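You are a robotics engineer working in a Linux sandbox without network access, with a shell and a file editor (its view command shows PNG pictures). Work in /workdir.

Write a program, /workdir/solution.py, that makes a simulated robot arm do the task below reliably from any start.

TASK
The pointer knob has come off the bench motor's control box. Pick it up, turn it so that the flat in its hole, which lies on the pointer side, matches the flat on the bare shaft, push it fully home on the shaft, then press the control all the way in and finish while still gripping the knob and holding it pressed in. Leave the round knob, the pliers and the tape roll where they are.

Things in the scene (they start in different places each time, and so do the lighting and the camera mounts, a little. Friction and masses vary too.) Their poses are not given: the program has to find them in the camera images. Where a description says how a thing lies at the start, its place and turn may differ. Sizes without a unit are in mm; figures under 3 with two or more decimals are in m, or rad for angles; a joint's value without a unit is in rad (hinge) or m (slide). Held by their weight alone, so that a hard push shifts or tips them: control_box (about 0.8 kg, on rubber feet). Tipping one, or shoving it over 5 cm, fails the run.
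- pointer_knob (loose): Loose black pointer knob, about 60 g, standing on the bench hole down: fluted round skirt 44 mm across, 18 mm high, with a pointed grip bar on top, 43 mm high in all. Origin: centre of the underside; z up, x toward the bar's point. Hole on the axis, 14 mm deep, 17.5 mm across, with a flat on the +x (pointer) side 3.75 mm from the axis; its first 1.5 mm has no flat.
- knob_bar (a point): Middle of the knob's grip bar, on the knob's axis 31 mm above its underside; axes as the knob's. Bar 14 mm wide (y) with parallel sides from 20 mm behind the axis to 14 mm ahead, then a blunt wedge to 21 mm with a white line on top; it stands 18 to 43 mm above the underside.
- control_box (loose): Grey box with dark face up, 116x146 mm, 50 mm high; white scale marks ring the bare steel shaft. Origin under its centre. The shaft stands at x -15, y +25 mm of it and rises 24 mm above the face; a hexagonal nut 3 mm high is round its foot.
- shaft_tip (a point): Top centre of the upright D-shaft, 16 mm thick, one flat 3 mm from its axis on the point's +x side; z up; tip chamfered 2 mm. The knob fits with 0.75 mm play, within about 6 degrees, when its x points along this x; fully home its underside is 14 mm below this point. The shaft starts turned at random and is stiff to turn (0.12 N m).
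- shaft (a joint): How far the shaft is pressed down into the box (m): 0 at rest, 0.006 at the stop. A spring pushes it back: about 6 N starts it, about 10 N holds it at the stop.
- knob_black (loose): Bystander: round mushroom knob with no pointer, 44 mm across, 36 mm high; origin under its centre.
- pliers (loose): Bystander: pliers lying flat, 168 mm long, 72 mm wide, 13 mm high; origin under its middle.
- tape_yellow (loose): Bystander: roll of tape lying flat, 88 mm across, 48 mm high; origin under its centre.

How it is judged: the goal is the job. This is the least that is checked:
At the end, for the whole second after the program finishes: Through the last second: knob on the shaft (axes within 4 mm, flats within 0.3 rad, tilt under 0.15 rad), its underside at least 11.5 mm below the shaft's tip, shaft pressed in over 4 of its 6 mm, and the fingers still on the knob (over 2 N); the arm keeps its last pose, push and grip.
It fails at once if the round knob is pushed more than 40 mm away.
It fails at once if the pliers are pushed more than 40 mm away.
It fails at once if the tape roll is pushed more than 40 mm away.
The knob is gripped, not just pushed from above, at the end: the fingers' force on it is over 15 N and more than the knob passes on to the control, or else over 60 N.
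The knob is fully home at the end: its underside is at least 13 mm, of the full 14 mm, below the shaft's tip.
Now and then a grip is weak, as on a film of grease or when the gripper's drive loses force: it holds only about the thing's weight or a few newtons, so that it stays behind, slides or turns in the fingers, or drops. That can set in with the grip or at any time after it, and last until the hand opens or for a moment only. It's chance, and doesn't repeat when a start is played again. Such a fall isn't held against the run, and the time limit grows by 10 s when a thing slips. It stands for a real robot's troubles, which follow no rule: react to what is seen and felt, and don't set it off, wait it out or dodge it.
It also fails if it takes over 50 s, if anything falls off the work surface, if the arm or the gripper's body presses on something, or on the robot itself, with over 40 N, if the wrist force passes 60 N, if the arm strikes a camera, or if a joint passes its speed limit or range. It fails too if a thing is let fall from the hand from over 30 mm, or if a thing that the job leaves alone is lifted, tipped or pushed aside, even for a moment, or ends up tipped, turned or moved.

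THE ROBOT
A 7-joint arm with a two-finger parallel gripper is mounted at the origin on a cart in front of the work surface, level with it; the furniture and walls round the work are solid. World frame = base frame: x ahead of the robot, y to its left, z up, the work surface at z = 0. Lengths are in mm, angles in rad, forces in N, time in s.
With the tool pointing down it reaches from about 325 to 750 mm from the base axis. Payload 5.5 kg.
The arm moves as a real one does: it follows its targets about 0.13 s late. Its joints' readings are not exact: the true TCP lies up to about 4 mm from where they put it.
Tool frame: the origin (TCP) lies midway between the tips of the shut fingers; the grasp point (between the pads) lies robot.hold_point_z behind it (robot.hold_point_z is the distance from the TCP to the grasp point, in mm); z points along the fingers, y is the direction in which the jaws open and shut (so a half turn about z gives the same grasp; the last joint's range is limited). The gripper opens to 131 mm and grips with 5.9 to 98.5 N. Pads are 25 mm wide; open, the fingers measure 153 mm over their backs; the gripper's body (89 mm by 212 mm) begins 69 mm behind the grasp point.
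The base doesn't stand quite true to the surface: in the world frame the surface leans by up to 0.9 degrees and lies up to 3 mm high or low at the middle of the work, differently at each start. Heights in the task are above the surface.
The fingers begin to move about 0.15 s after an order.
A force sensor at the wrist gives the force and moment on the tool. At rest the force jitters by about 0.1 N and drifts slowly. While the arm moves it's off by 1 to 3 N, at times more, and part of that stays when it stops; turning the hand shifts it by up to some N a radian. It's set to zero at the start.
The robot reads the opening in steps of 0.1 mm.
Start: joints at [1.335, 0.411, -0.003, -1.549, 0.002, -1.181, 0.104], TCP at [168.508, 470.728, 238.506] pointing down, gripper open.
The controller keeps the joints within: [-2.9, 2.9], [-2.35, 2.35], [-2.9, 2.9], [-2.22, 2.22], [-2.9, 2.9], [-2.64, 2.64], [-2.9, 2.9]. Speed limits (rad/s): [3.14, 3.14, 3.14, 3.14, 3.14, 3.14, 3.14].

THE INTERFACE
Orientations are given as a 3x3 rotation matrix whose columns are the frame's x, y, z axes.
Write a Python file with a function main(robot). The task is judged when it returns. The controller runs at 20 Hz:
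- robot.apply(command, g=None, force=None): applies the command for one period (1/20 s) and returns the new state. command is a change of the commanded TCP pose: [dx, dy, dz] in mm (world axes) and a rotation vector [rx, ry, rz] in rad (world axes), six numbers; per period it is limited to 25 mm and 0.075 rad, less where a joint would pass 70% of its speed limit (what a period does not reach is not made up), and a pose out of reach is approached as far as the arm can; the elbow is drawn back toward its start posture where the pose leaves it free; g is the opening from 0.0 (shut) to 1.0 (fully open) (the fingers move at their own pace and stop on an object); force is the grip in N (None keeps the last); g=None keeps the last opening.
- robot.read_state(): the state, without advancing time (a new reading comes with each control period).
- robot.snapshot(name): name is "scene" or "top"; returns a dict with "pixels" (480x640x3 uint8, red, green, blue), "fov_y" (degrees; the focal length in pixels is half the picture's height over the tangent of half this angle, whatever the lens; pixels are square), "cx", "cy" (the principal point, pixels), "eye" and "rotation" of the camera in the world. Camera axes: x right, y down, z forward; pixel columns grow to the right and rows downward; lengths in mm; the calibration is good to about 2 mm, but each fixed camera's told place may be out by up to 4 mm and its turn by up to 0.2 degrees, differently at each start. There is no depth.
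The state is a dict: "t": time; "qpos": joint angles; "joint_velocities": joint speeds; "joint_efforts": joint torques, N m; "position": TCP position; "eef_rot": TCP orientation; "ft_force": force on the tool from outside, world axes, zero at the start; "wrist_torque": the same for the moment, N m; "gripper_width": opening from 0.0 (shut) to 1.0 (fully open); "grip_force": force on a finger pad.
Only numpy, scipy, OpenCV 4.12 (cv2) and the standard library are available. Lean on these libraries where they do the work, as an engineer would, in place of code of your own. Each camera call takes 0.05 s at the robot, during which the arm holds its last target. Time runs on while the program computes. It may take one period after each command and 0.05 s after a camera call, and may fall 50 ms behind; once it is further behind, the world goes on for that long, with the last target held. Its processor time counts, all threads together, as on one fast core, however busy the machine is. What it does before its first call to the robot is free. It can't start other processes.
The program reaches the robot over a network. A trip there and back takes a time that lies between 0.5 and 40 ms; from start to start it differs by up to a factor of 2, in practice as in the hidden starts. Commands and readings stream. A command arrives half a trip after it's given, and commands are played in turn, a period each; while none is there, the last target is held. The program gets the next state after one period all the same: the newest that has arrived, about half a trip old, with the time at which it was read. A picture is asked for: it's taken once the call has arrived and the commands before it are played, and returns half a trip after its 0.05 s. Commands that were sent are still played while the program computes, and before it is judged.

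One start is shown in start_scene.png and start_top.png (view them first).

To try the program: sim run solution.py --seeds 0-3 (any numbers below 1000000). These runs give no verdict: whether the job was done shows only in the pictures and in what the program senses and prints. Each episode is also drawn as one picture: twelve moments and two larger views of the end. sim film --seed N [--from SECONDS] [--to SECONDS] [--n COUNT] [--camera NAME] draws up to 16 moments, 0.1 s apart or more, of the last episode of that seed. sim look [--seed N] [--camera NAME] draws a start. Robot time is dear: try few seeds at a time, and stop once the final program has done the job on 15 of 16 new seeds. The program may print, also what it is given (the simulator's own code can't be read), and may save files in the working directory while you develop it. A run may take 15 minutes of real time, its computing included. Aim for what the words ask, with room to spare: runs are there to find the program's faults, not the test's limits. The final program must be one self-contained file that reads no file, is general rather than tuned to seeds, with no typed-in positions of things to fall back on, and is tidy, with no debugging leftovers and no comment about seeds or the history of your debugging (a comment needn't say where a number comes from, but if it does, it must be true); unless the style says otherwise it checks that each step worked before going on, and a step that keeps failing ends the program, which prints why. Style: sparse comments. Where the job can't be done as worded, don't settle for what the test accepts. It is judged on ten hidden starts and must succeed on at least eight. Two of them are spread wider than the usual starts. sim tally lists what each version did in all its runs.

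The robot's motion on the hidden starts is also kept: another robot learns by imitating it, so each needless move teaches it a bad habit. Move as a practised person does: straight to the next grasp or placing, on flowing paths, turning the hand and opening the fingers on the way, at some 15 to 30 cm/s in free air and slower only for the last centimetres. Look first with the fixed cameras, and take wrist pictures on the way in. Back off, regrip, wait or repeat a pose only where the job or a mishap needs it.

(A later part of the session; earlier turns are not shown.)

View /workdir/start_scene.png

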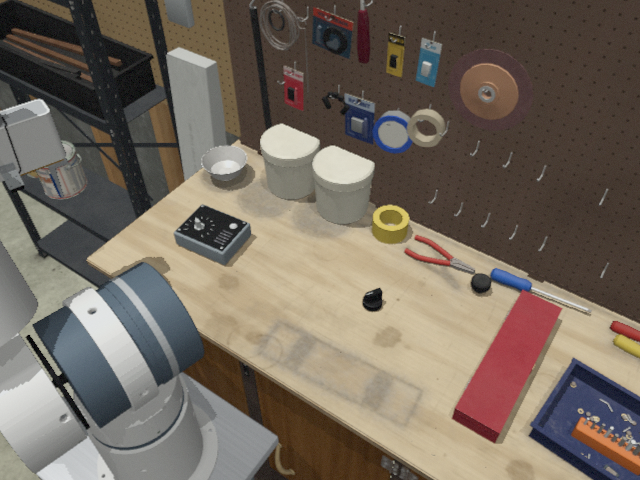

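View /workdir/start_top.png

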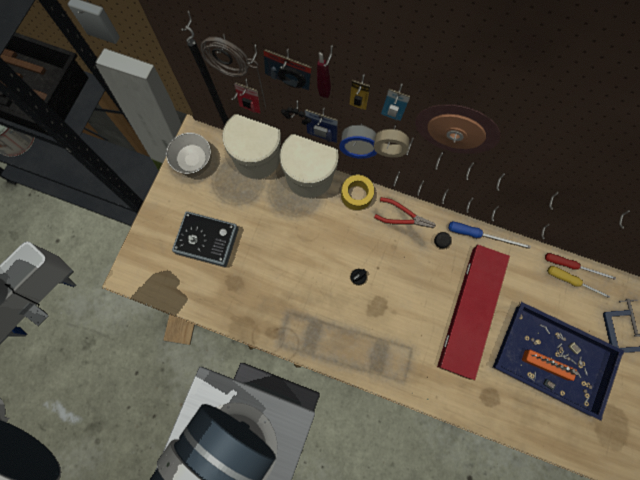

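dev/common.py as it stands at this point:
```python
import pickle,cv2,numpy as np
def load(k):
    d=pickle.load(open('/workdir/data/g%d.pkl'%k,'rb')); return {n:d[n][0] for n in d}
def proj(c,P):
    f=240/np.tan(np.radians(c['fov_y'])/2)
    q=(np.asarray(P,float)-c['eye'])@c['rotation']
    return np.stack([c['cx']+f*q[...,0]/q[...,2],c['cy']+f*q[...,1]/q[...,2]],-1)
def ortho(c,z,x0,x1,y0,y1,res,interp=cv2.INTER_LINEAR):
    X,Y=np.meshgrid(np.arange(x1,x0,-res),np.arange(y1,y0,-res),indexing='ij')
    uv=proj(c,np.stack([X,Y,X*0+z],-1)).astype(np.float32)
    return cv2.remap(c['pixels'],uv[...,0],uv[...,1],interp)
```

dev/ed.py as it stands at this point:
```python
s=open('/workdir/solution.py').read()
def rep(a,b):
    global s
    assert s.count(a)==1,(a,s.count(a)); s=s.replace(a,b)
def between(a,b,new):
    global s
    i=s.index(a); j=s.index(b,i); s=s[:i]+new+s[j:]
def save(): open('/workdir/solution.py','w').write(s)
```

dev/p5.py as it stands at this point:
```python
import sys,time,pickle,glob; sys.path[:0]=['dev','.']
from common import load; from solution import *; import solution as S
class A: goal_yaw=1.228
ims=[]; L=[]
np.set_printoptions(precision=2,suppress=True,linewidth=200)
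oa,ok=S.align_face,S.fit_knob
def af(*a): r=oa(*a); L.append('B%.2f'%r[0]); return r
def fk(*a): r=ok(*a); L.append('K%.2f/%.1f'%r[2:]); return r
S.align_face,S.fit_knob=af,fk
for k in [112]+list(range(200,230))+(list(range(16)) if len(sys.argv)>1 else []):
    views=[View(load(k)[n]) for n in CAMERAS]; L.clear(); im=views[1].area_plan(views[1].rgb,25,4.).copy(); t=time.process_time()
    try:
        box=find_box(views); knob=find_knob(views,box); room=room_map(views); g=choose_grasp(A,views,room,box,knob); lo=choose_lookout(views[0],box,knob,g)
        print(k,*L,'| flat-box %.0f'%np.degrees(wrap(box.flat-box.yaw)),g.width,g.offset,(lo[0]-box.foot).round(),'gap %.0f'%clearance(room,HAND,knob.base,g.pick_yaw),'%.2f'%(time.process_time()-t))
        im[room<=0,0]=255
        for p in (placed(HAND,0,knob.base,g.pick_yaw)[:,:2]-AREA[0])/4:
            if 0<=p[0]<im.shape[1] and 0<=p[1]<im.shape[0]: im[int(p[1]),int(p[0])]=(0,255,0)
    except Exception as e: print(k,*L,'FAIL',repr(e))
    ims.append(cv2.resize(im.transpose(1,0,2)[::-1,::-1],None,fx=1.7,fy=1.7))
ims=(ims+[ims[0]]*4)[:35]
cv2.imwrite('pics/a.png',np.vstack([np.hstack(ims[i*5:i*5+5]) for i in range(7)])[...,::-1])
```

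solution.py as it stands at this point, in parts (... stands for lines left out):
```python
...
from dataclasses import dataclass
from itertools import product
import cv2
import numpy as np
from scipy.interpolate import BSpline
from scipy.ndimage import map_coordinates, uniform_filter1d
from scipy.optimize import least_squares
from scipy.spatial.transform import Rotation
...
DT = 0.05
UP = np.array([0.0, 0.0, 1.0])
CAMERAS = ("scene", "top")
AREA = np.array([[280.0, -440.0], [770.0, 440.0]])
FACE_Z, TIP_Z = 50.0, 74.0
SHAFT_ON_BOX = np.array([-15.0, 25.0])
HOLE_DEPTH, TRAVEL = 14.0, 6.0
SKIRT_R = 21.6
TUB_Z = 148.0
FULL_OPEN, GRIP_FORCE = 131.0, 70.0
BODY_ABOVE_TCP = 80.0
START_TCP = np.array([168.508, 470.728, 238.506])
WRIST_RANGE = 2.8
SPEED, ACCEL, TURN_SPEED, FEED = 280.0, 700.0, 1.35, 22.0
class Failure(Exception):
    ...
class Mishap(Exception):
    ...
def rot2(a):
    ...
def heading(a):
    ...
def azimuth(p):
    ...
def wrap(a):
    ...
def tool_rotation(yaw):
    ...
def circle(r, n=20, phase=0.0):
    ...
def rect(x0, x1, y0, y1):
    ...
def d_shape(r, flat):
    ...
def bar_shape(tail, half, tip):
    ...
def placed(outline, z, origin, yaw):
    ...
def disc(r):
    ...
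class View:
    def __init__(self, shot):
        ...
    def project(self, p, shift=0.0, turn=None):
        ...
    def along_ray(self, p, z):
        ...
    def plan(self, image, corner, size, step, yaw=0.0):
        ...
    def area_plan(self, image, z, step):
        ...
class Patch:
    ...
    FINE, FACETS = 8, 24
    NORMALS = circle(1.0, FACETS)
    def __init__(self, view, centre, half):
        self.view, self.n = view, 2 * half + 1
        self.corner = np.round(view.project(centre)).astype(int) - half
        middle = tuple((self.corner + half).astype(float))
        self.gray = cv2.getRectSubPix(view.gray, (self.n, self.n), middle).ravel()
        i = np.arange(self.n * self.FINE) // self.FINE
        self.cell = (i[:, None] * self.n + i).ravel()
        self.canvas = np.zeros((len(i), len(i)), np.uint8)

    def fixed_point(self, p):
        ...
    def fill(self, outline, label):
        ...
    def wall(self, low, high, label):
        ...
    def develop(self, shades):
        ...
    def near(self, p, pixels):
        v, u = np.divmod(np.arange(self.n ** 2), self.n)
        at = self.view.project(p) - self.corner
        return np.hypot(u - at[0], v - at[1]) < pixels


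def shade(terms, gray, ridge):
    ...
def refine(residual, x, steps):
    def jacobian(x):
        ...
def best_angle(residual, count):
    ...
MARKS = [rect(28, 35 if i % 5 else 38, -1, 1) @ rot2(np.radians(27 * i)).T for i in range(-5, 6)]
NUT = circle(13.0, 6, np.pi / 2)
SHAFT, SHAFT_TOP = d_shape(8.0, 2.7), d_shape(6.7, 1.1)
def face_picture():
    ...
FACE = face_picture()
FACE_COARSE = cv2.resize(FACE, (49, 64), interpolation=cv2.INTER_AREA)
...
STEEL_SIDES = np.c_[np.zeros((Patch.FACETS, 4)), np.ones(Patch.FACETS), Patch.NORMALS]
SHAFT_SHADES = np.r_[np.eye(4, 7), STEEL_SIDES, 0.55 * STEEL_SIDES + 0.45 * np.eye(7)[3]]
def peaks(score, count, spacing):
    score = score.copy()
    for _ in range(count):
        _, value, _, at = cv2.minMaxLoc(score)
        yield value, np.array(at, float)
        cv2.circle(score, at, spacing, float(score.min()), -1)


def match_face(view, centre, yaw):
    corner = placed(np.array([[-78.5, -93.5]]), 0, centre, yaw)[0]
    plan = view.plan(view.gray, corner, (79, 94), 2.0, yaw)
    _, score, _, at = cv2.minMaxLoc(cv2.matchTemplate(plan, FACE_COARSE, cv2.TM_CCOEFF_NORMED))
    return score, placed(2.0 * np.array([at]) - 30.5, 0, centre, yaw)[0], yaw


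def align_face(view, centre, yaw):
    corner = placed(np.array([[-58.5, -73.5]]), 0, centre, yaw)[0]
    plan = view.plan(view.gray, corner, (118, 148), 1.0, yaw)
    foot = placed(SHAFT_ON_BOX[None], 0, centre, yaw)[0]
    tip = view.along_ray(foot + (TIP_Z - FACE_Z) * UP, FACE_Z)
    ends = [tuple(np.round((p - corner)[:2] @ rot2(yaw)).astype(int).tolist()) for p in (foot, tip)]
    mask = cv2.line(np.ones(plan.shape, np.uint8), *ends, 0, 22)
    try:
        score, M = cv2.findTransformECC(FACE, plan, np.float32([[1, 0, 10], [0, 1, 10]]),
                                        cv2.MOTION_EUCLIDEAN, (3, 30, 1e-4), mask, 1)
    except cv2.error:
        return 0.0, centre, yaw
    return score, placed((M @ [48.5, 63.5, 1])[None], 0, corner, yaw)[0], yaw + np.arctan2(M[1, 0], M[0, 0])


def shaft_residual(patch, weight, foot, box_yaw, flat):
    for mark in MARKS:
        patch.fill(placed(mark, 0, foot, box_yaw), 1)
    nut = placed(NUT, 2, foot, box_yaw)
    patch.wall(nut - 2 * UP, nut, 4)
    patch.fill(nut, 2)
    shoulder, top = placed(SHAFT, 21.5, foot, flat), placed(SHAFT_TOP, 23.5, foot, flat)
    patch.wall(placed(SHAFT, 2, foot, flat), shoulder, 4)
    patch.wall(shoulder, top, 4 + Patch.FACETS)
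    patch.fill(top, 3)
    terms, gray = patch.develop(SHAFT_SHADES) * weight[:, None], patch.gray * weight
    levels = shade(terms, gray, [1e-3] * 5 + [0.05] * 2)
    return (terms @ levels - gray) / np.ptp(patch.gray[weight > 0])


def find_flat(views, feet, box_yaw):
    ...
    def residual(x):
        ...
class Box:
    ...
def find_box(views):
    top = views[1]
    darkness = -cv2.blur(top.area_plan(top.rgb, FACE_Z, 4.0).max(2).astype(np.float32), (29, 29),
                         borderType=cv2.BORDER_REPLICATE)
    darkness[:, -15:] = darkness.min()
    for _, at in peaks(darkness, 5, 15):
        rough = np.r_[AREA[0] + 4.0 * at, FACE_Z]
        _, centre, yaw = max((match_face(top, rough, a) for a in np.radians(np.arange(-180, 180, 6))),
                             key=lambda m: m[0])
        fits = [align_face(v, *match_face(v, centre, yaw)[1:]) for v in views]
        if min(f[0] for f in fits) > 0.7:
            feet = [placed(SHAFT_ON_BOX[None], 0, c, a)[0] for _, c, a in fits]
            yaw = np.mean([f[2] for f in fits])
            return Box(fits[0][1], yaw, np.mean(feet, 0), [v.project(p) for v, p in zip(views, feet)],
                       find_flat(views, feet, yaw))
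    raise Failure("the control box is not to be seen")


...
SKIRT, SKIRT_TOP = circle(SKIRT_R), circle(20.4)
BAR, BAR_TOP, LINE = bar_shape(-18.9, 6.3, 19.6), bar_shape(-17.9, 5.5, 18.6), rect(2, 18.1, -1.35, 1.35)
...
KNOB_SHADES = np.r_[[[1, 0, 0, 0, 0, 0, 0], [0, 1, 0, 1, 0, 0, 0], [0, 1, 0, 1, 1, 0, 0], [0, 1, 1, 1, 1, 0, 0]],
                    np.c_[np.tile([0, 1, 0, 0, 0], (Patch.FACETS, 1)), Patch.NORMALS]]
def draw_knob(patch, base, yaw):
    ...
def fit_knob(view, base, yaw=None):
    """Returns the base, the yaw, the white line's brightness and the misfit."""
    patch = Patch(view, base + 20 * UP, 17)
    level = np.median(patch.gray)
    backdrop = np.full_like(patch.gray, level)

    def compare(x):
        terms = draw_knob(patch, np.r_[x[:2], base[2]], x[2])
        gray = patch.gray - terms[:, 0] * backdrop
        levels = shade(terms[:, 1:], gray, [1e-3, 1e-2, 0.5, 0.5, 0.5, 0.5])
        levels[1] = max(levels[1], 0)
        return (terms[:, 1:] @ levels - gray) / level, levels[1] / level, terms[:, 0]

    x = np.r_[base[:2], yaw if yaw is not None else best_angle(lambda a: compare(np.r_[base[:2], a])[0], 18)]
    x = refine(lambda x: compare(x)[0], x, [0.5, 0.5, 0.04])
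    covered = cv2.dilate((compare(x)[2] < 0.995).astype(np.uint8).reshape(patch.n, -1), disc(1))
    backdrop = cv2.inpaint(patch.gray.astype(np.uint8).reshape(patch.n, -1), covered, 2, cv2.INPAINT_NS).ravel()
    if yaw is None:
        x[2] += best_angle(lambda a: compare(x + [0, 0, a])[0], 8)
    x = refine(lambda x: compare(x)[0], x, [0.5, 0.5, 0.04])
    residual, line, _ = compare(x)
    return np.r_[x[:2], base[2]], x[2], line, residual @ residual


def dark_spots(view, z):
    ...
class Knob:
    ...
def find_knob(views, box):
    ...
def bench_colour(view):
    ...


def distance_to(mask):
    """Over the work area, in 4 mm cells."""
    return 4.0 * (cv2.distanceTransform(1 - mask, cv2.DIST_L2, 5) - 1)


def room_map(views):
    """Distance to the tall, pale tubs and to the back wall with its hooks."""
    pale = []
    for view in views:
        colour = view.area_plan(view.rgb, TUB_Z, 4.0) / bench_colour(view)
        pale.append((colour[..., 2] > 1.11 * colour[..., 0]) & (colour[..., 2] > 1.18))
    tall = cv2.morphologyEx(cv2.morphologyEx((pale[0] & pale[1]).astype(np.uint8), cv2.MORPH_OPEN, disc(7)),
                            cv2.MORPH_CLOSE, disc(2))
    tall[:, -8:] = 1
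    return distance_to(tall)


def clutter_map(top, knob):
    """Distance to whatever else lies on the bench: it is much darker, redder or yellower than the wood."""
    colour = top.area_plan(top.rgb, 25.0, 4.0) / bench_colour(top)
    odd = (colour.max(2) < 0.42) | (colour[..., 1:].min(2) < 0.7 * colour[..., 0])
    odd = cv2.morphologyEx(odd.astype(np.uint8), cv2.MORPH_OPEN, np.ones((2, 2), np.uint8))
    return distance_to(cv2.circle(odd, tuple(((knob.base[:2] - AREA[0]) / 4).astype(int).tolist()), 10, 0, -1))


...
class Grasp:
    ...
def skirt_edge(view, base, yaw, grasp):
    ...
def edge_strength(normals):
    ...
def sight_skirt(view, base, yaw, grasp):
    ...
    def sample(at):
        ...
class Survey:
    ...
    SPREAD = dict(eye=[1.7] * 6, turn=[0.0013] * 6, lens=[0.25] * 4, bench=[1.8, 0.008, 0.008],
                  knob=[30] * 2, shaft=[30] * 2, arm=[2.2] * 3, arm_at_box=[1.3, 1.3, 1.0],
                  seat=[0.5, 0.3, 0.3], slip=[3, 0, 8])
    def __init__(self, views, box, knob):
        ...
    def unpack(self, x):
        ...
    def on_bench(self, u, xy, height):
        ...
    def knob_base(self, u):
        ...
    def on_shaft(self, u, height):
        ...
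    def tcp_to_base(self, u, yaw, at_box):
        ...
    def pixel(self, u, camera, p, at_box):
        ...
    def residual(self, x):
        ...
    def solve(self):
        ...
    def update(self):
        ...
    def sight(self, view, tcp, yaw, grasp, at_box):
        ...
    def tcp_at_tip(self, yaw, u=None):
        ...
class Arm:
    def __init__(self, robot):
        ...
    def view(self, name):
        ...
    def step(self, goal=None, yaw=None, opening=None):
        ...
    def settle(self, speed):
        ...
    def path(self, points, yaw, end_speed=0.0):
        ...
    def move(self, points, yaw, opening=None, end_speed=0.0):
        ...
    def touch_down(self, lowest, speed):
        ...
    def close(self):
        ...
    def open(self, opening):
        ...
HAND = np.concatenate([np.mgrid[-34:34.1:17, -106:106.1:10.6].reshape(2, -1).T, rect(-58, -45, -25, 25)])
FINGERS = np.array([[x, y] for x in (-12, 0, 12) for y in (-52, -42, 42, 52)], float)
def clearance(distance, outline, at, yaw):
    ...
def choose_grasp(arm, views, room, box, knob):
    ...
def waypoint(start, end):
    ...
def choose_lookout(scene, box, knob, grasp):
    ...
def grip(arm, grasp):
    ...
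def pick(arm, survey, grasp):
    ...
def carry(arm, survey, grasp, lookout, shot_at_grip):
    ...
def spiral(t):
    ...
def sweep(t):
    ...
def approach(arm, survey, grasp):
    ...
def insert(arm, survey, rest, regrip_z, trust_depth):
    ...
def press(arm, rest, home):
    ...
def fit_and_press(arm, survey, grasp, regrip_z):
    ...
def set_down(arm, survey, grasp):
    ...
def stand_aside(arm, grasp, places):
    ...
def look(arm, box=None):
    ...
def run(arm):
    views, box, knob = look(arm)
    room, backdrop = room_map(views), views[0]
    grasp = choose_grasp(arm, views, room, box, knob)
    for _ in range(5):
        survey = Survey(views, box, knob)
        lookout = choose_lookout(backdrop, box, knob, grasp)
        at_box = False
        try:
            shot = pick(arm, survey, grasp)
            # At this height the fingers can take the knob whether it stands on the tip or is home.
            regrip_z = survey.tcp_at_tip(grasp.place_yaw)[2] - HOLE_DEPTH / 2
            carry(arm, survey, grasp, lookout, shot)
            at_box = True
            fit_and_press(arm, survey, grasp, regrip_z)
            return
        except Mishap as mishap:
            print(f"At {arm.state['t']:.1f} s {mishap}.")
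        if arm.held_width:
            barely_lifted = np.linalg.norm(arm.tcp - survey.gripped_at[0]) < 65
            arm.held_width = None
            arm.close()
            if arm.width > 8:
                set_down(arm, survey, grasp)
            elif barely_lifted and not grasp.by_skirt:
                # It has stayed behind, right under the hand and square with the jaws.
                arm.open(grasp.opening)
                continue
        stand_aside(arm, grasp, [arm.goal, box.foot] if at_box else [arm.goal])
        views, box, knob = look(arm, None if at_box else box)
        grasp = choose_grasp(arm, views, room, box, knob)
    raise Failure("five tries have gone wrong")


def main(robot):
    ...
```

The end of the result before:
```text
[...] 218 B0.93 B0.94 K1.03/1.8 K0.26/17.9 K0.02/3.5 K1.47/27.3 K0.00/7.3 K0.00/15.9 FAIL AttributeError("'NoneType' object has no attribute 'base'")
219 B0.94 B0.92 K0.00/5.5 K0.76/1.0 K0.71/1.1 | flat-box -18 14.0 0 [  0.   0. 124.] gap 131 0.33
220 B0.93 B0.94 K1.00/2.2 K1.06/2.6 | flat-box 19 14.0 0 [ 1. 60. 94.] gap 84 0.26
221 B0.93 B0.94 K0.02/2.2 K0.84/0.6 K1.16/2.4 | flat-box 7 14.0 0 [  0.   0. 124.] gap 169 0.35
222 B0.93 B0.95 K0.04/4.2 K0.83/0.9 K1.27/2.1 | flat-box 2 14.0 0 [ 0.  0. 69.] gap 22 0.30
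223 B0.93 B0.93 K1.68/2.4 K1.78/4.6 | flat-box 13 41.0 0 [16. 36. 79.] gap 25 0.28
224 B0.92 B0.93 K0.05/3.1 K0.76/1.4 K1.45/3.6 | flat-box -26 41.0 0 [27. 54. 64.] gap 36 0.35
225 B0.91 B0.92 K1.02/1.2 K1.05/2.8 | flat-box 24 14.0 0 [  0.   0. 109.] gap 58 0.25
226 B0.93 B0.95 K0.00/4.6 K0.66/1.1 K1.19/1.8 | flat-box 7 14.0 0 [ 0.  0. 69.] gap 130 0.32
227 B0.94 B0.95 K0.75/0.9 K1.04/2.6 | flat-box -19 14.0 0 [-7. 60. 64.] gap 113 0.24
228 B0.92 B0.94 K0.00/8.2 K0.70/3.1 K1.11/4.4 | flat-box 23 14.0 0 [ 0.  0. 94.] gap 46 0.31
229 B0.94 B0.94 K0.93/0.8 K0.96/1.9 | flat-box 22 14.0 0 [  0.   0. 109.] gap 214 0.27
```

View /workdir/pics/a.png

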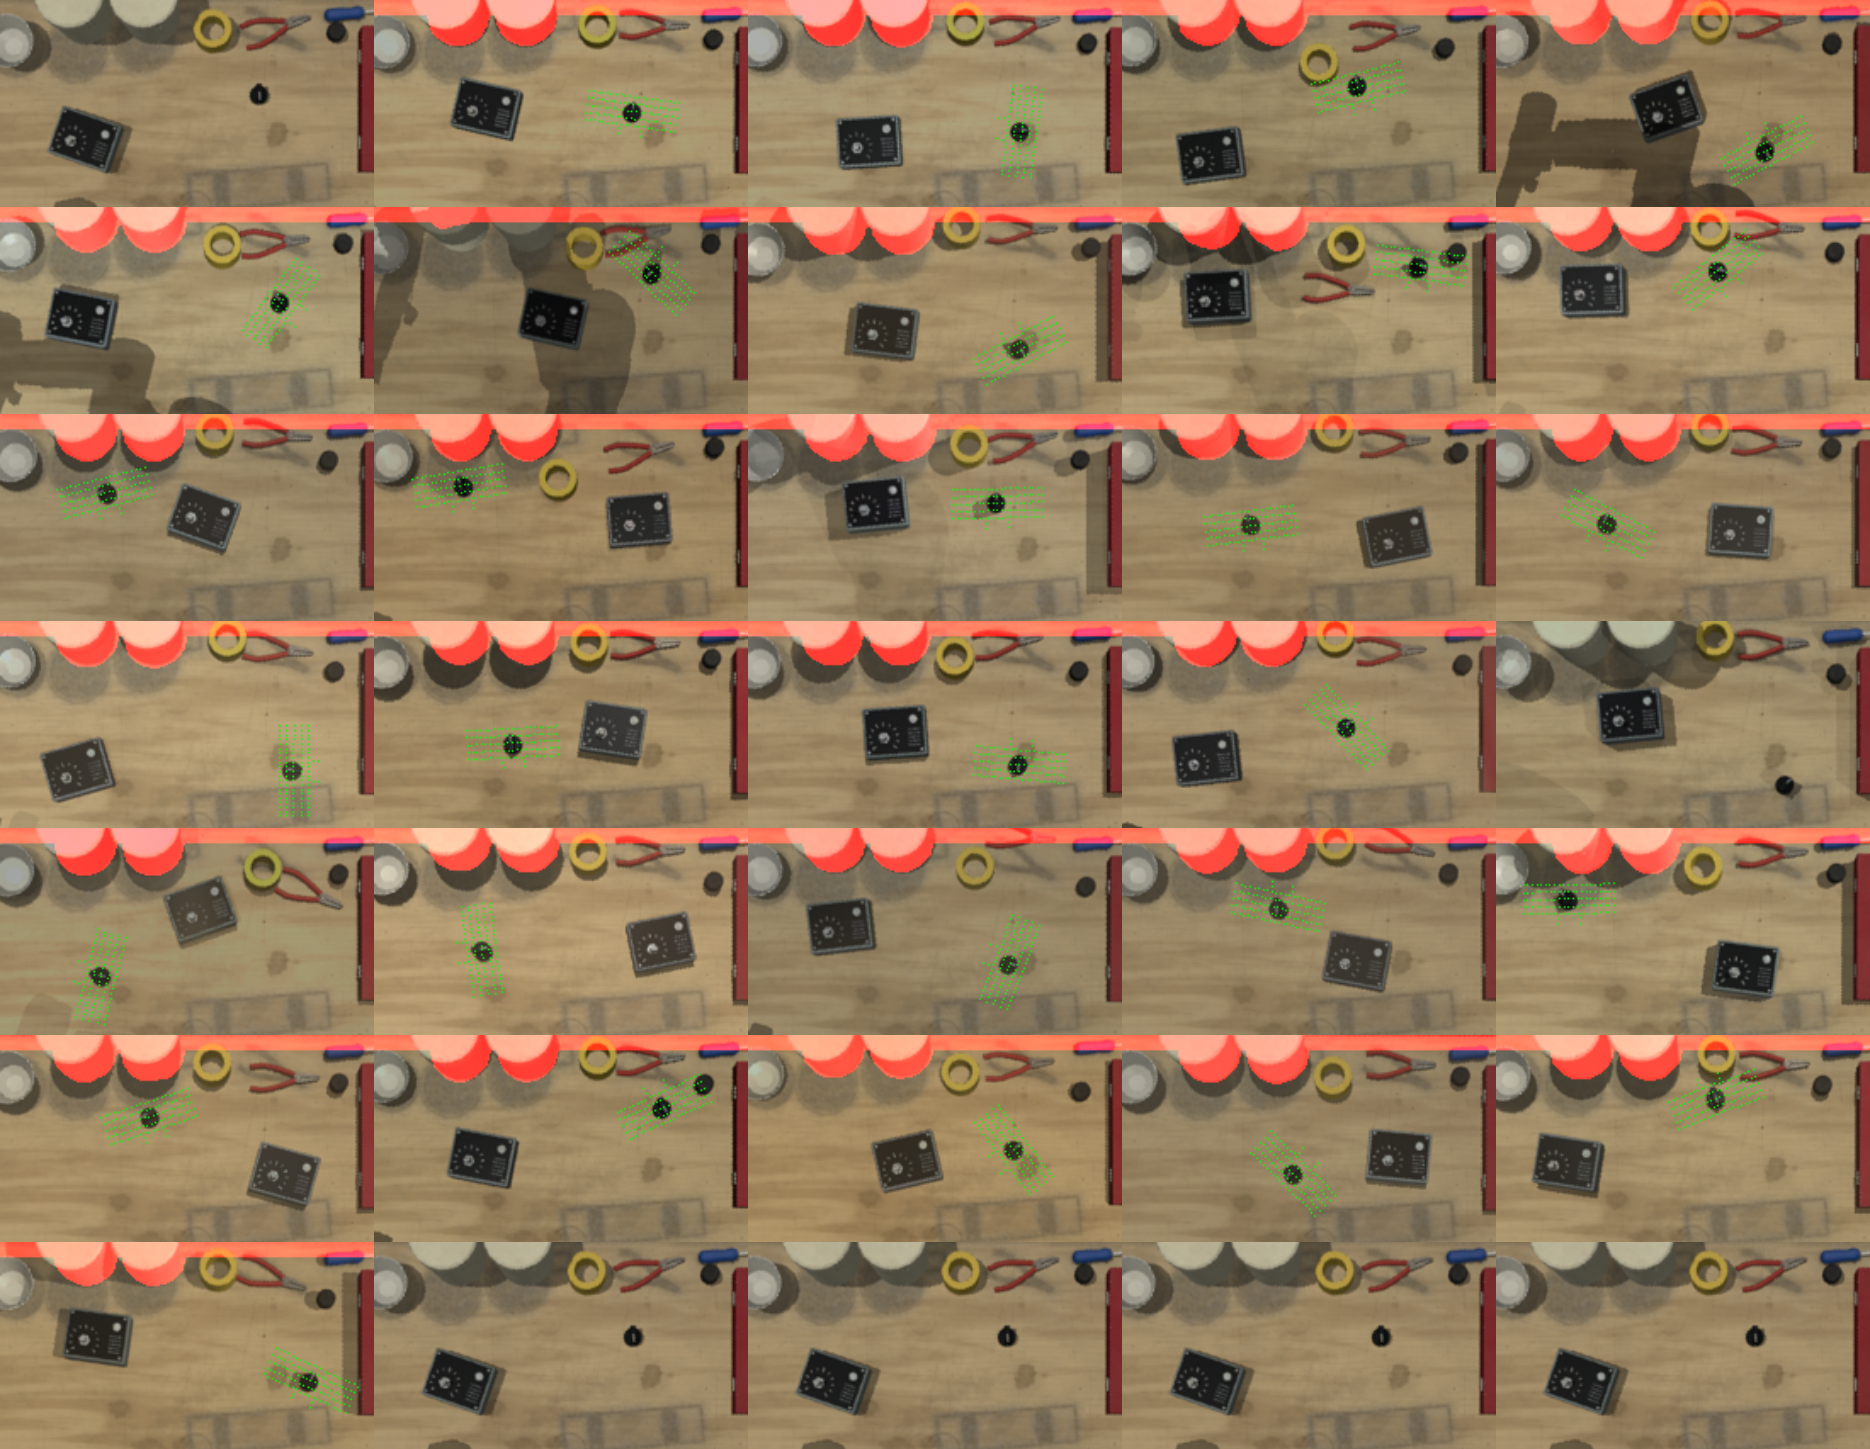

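```bash
cd /workdir; python3 - <<'E'
import sys; sys.path[:0]=['dev','.']
from common import load; from solution import *
t=[]
for k,n,p,h in((112,'scene',[440,230,50],55),(218,'scene',[385,-240,20],30),(206,'scene',[700,150,100],80),(206,'top',[700,150,100],80)):
    v=View(load(k)[n]); u,w=v.project(np.array(p,float)).astype(int); t.append(cv2.resize(v.rgb[w-h:w+h,u-h:u+h],(480,480),interpolation=cv2.INTER_CUBIC))
r=[]
for k in (206,204,218,211):
  q=[]
  for n in CAMERAS:
    v=View(load(k)[n]); c=v.area_plan(v.rgb,TUB_Z,4.)/bench_colour(v)
    q.append(cv2.resize(np.dstack([np.clip((c[...,2]/(c[...,0]+1e-3)-.9)*500,0,255)]*3).astype(np.uint8).transpose(1,0,2)[::-1,::-1],(480,266)))
  r.append(np.vstack(q))
cv2.imwrite('pics/a.png',np.vstack([np.hstack(t),np.hstack(r)])[...,::-1])
E
```

View /workdir/pics/a.png

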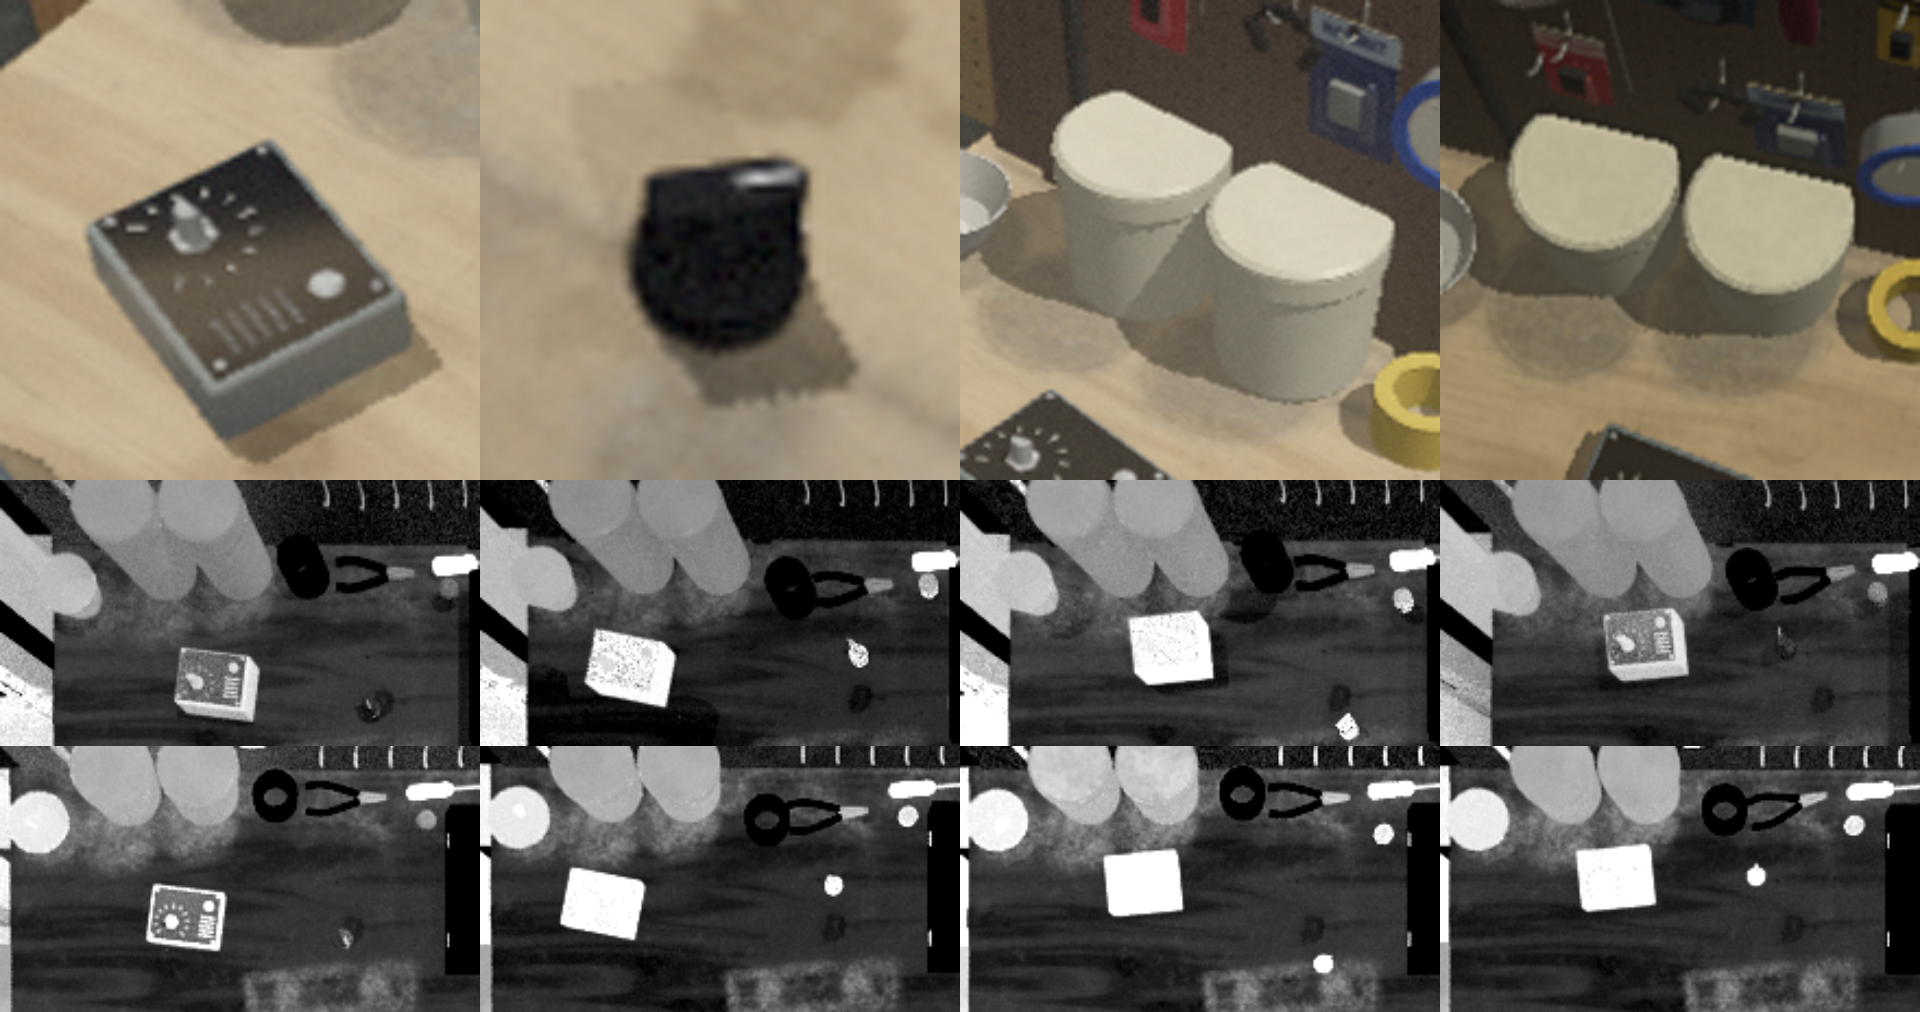

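```bash
cd /workdir; cp solution.py dev/v15of16.py; python3 - <<'E'
import sys; sys.path.insert(0,'dev')
from ed import *
rep('''def match_face(view''','''def without_glare(plan, step):
    size = int(30 / step) | 1
    return cv2.morphologyEx(plan, cv2.MORPH_TOPHAT, np.ones((size, size), np.uint8))


def match_face(view''')
rep("plan = view.plan(view.gray, corner, (79, 94), 2.0, yaw)","plan = without_glare(view.plan(view.gray, corner, (79, 94), 2.0, yaw), 2.0)")
rep("plan = view.plan(view.gray, corner, (118, 148), 1.0, yaw)","plan = without_glare(view.plan(view.gray, corner, (118, 148), 1.0, yaw), 1.0)")
rep("if min(f[0] for f in fits) > 0.7:","if min(f[0] for f in fits) > 0.6:")
rep("""    terms, gray = patch.develop(SHAFT_SHADES) * weight[:, None], patch.gray * weight
    levels = shade(terms, gray, [1e-3] * 5 + [0.05] * 2)
""","""    terms = patch.develop(SHAFT_SHADES)
    terms, gray = np.c_[terms, terms[:, :1] * patch.grid] * weight[:, None], patch.gray * weight
    levels = shade(terms, gray, [1e-3] * 5 + [0.05] * 2 + [50] * 2)
""")
rep("""        v, u = np.divmod(np.arange(self.n ** 2), self.n)
        at = self.view.project(p) - self.corner
        return np.hypot(u - at[0], v - at[1]) < pixels
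""","""        return np.linalg.norm(self.grid + self.corner + self.n // 2 - self.view.project(p), axis=1) < pixels
""")
rep("""        i = np.arange(self.n * self.FINE) // self.FINE
""","""        self.grid = np.mgrid[-half:half + 1, -half:half + 1][::-1].reshape(2, -1).T
        i = np.arange(self.n * self.FINE) // self.FINE
""")
rep("""    x = np.r_[base[:2], yaw if yaw is not None else best_angle(lambda a: compare(np.r_[base[:2], a])[0], 18)]
""","""    if yaw is None:
        x = np.r_[base[:2], best_angle(lambda a: compare(np.r_[base[:2], a])[0], 18)]
    else:
        starts = [np.r_[base[:2] + shift, yaw] for shift in product((-10, -5, 0, 5, 10), repeat=2)]
        x = min(starts, key=lambda x: np.square(compare(x)[0]).sum())
""")
between("def room_map","def clutter_map",'''def room_map(views, box):
    """Distance to the tall, pale tubs and to the back wall with its hooks."""
    walls, lids = True, True
    for view, z in product(views, (60.0, TUB_Z)):
        colour = cv2.blur(view.area_plan(view.rgb, z, 4.0), (3, 3)) / bench_colour(view)
        pale = colour[..., 2] > 1.14 * colour[..., 0]
        walls = walls & pale
        if z == TUB_Z:
            lids = lids & pale & (colour[..., 2] > 1.18)
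    outline = (placed(rect(-65, 65, -80, 80), 0, box.centre, box.yaw)[:, :2] - AREA[0]) / 4
    tall = cv2.fillConvexPoly((walls | lids).astype(np.uint8), outline.astype(np.int32), 0)
    tall = cv2.morphologyEx(tall, cv2.MORPH_OPEN, disc(8))
    tall[:, -8:] = 1
    return distance_to(tall)


''')
rep("room_map(views), views[0]","room_map(views, box), views[0]")
save()
E
sed -i 's/room_map(views)/room_map(views,box)/' dev/p5.py dev/p1.py
sed -i "s/'gap %.0f'%clearance(room,HAND,knob.base,g.pick_yaw),'%.2f'/'gap %.0f'%clearance(room,HAND,knob.base,g.pick_yaw),'tubs',[float(600+clearance(room,np.zeros((1,2)),np.array([600.,y,0]),0).round()) for y in (75,236)],'flat %.1f'%np.degrees(wrap(box.flat)),'%.2f'/" dev/p5.py
OMP_NUM_THREADS=1 python3 dev/p5.py all
```

View /workdir/pics/a.png

```text
112 B0.87 B0.92 K1.13/3.2 K1.14/2.8 | flat-box 8 14.0 0 [ 0.  0. 94.] gap 119 tubs [629.0, 644.0] flat -11.1 0.28
200 B0.91 B0.92 K0.70/1.0 K1.04/2.0 | flat-box -5 14.0 0 [  0.   0. 109.] gap 125 tubs [630.0, 644.0] flat -18.4 0.25
201 B0.93 B0.95 K0.73/1.0 K0.94/2.3 | flat-box 17 14.0 0 [  0.   0. 124.] gap 165 tubs [629.0, 648.0] flat 20.5 0.26
202 B0.90 B0.91 K0.84/1.2 K0.99/2.7 | flat-box 14 14.0 0 [  0.   0. 124.] gap 85 tubs [637.0, 648.0] flat 21.6 0.29
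203 B0.91 B0.90 K1.32/2.9 K1.01/4.8 | flat-box 3 14.0 0 [ 0.  0. 69.] gap 238 tubs [660.0, 660.0] flat 22.8 0.27
204 B0.92 B0.91 K0.94/2.6 K1.08/3.2 | flat-box 23 14.0 0 [  0.   0. 109.] gap 85 tubs [638.0, 648.0] flat 11.4 0.29
205 B0.92 B0.89 K1.24/1.7 K1.13/2.1 | flat-box 27 14.0 0 [  0.   0. 124.] gap 21 tubs [644.0, 644.0] flat 13.9 0.28
206 B0.93 B0.91 K0.89/2.3 K0.88/2.0 | flat-box 22 14.0 0 [  0.   0. 109.] gap 221 tubs [643.0, 641.0] flat 15.2 0.24
207 B0.93 B0.93 K1.19/3.2 K1.36/2.6 | flat-box 26 41.0 0 [ 0.  0. 69.] gap 53 tubs [654.0, 646.0] flat 29.1 0.26
208 B0.91 B0.90 K1.15/0.9 K0.97/1.3 | flat-box -19 41.0 0 [  0.   0. 124.] gap 20 tubs [637.0, 645.0] flat -17.3 0.28
209 B0.93 B0.95 K0.92/1.4 K1.19/2.4 | flat-box -8 41.0 0 [ 6. 19. 94.] gap 3 tubs [625.0, 640.0] flat -27.9 0.27
210 B0.94 B0.95 K1.03/1.4 K1.34/1.8 | flat-box 6 41.0 0 [15. 58. 94.] gap 5 tubs [629.0, 640.0] flat 11.1 0.27
211 B0.91 B0.89 K1.14/1.3 K0.89/0.9 | flat-box 5 14.0 0 [  0.   0. 124.] gap 88 tubs [629.0, 644.0] flat 10.2 0.27
212 B0.91 B0.90 K0.00/9.8 K0.61/1.0 K0.83/0.9 | flat-box 14 14.0 0 [ 9. 59. 94.] gap 105 tubs [658.0, 651.0] flat 25.0 0.32
213 B0.93 B0.95 K0.71/0.8 K1.05/2.1 | flat-box -28 14.0 0 [ 4. 40. 79.] gap 58 tubs [633.0, 645.0] flat -32.4 0.28
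214 B0.92 B0.93 K0.00/3.8 K0.70/1.1 K1.05/3.6 | flat-box 11 14.0 0 [  0.   0. 124.] gap 212 tubs [660.0, 660.0] flat 27.3 0.36
215 B0.92 B0.91 K0.79/2.6 K0.98/2.8 | flat-box 10 14.0 0 [-6. 60. 64.] gap 114 tubs [633.0, 645.0] flat 1.0 0.27
216 B0.93 B0.94 K1.12/2.2 K0.94/3.0 | flat-box -26 14.0 0 [  0.   0. 124.] gap 219 tubs [636.0, 648.0] flat -22.2 0.28
217 B0.90 B0.90 K0.92/1.6 K1.03/2.0 | flat-box -29 14.0 0 [  0.   0. 124.] gap 78 tubs [632.0, 648.0] flat -23.0 0.27
218 B0.92 B0.91 K1.03/1.8 K1.52/6.0 | flat-box -6 14.0 0 [  0.   0. 124.] gap 252 tubs [628.0, 644.0] flat -0.1 0.28
219 B0.93 B0.94 K0.00/5.5 K0.76/1.0 K0.71/1.1 | flat-box -17 14.0 0 [  0.   0. 124.] gap 116 tubs [630.0, 644.0] flat 2.1 0.34
220 B0.93 B0.93 K1.00/2.2 K1.08/2.6 | flat-box 18 14.0 0 [ 1. 60. 94.] gap 58 tubs [641.0, 645.0] flat 28.5 0.25
221 B0.91 B0.94 K0.02/2.2 K0.84/0.6 K1.15/2.4 | flat-box 6 14.0 0 [  0.   0. 124.] gap 169 tubs [637.0, 645.0] flat 13.0 0.32
222 B0.91 B0.94 K0.04/4.2 K0.83/0.9 K1.24/2.2 | flat-box 3 14.0 5 [ 0.  0. 69.] gap -2 tubs [636.0, 641.0] flat -8.3 0.33
223 B0.92 B0.91 K1.68/2.4 K1.76/4.6 | flat-box 13 41.0 -5 [16. 36. 79.] gap -4 tubs [633.0, 644.0] flat 5.2 0.27
224 B0.92 B0.92 K0.05/3.1 K0.76/1.4 K1.45/3.6 | flat-box -25 41.0 0 [27. 54. 64.] gap 30 tubs [640.0, 640.0] flat -40.5 0.34
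225 B0.89 B0.90 K1.02/1.2 K1.05/2.8 | flat-box 24 14.0 0 [  0.   0. 109.] gap 58 tubs [637.0, 646.0] flat 13.4 0.26
226 B0.92 B0.93 K0.00/4.6 K0.66/1.1 K1.16/1.8 | flat-box 7 14.0 0 [ 0.  0. 69.] gap 129 tubs [637.0, 652.0] flat 19.4 0.33
227 B0.92 B0.92 K0.75/0.9 K1.04/2.7 | flat-box -19 14.0 0 [-7. 60. 64.] gap 97 tubs [636.0, 641.0] flat -24.8 0.27
228 B0.91 B0.94 K0.00/8.2 K0.70/3.1 K1.09/4.4 | flat-box 22 14.0 0 [ 0.  0. 94.] gap 32 tubs [642.0, 644.0] flat 13.1 0.32
229 B0.92 B0.93 K0.93/0.8 K1.00/1.5 | flat-box 21 14.0 0 [  0.   0. 109.] gap 214 tubs [637.0, 642.0] flat 13.1 0.27
0 B0.94 B0.93 K0.97/1.6 K0.85/2.1 | flat-box 21 14.0 0 [ 0.  0. 94.] gap 92 tubs [632.0, 648.0] flat 1.0 0.30
1 B0.91 B0.89 K0.69/1.9 K1.00/2.4 | flat-box -30 14.0 0 [ 6. 60. 94.] gap 79 tubs [633.0, 644.0] flat -12.0 0.27
2 B0.93 B0.92 K0.77/6.9 K1.00/3.1 | flat-box 13 14.0 0 [  0.   0. 124.] gap 198 tubs [632.0, 648.0] flat 20.6 0.27
3 B0.93 B0.91 K0.17/5.3 K0.98/1.6 K1.03/2.3 | flat-box -24 14.0 0 [-6. 60. 79.] gap 119 tubs [629.0, 644.0] flat -21.0 0.30
4 B0.91 B0.92 K0.90/0.7 K0.83/0.8 | flat-box 5 14.0 0 [  0.   0. 109.] gap 17 tubs [633.0, 644.0] flat -11.5 0.26
5 B0.92 B0.94 K0.84/1.7 K0.85/3.1 | flat-box 0 41.0 0 [ 10. -39. 124.] gap 40 tubs [660.0, 660.0] flat 15.9 0.26
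6 B0.93 B0.95 K0.53/1.0 K0.82/1.4 | flat-box -24 14.0 0 [  0.   0. 124.] gap 12 tubs [637.0, 647.0] flat -29.3 0.25
7 B0.92 B0.93 K0.80/1.0 K0.76/0.6 | flat-box -2 14.0 0 [ 3. 40. 79.] gap 49 tubs [660.0, 660.0] flat -13.7 0.27
8 B0.94 B0.94 K0.77/1.0 K0.83/1.3 | flat-box -6 14.0 0 [  0.   0. 124.] gap 173 tubs [664.0, 664.0] flat 5.7 0.28
9 B0.93 B0.95 K1.05/3.1 K1.67/4.4 | flat-box -4 41.0 0 [20. 57. 79.] gap 3 tubs [632.0, 648.0] flat -2.5 0.27
10 B0.93 B0.91 K0.00/6.5 K1.06/0.6 K0.92/0.8 FAIL Failure('there is no room for the hand round the knob')
11 B0.91 B0.91 K1.30/2.0 K1.18/3.2 | flat-box 2 14.0 0 [ 0.  0. 94.] gap 106 tubs [625.0, 636.0] flat -17.0 0.25
12 B0.92 B0.94 K0.02/6.0 K1.07/1.0 K0.84/1.0 | flat-box 22 14.0 0 [ 2. 40. 79.] gap 11 tubs [640.0, 656.0] flat 9.4 0.35
13 B0.92 B0.93 K0.83/0.8 K1.06/1.7 | flat-box 27 41.0 0 [27. 54. 64.] gap 17 tubs [628.0, 648.0] flat 17.4 0.28
14 B0.94 B0.93 K1.12/2.4 K0.82/1.1 | flat-box 21 14.0 0 [  0.   0. 124.] gap 80 tubs [629.0, 644.0] flat 36.0 0.29
15 B0.92 B0.96 K0.00/3.9 K0.48/1.2 K0.92/3.6 | flat-box 29 14.0 0 [ 0.  0. 94.] gap 152 tubs [633.0, 645.0] flat 10.8 0.35
```

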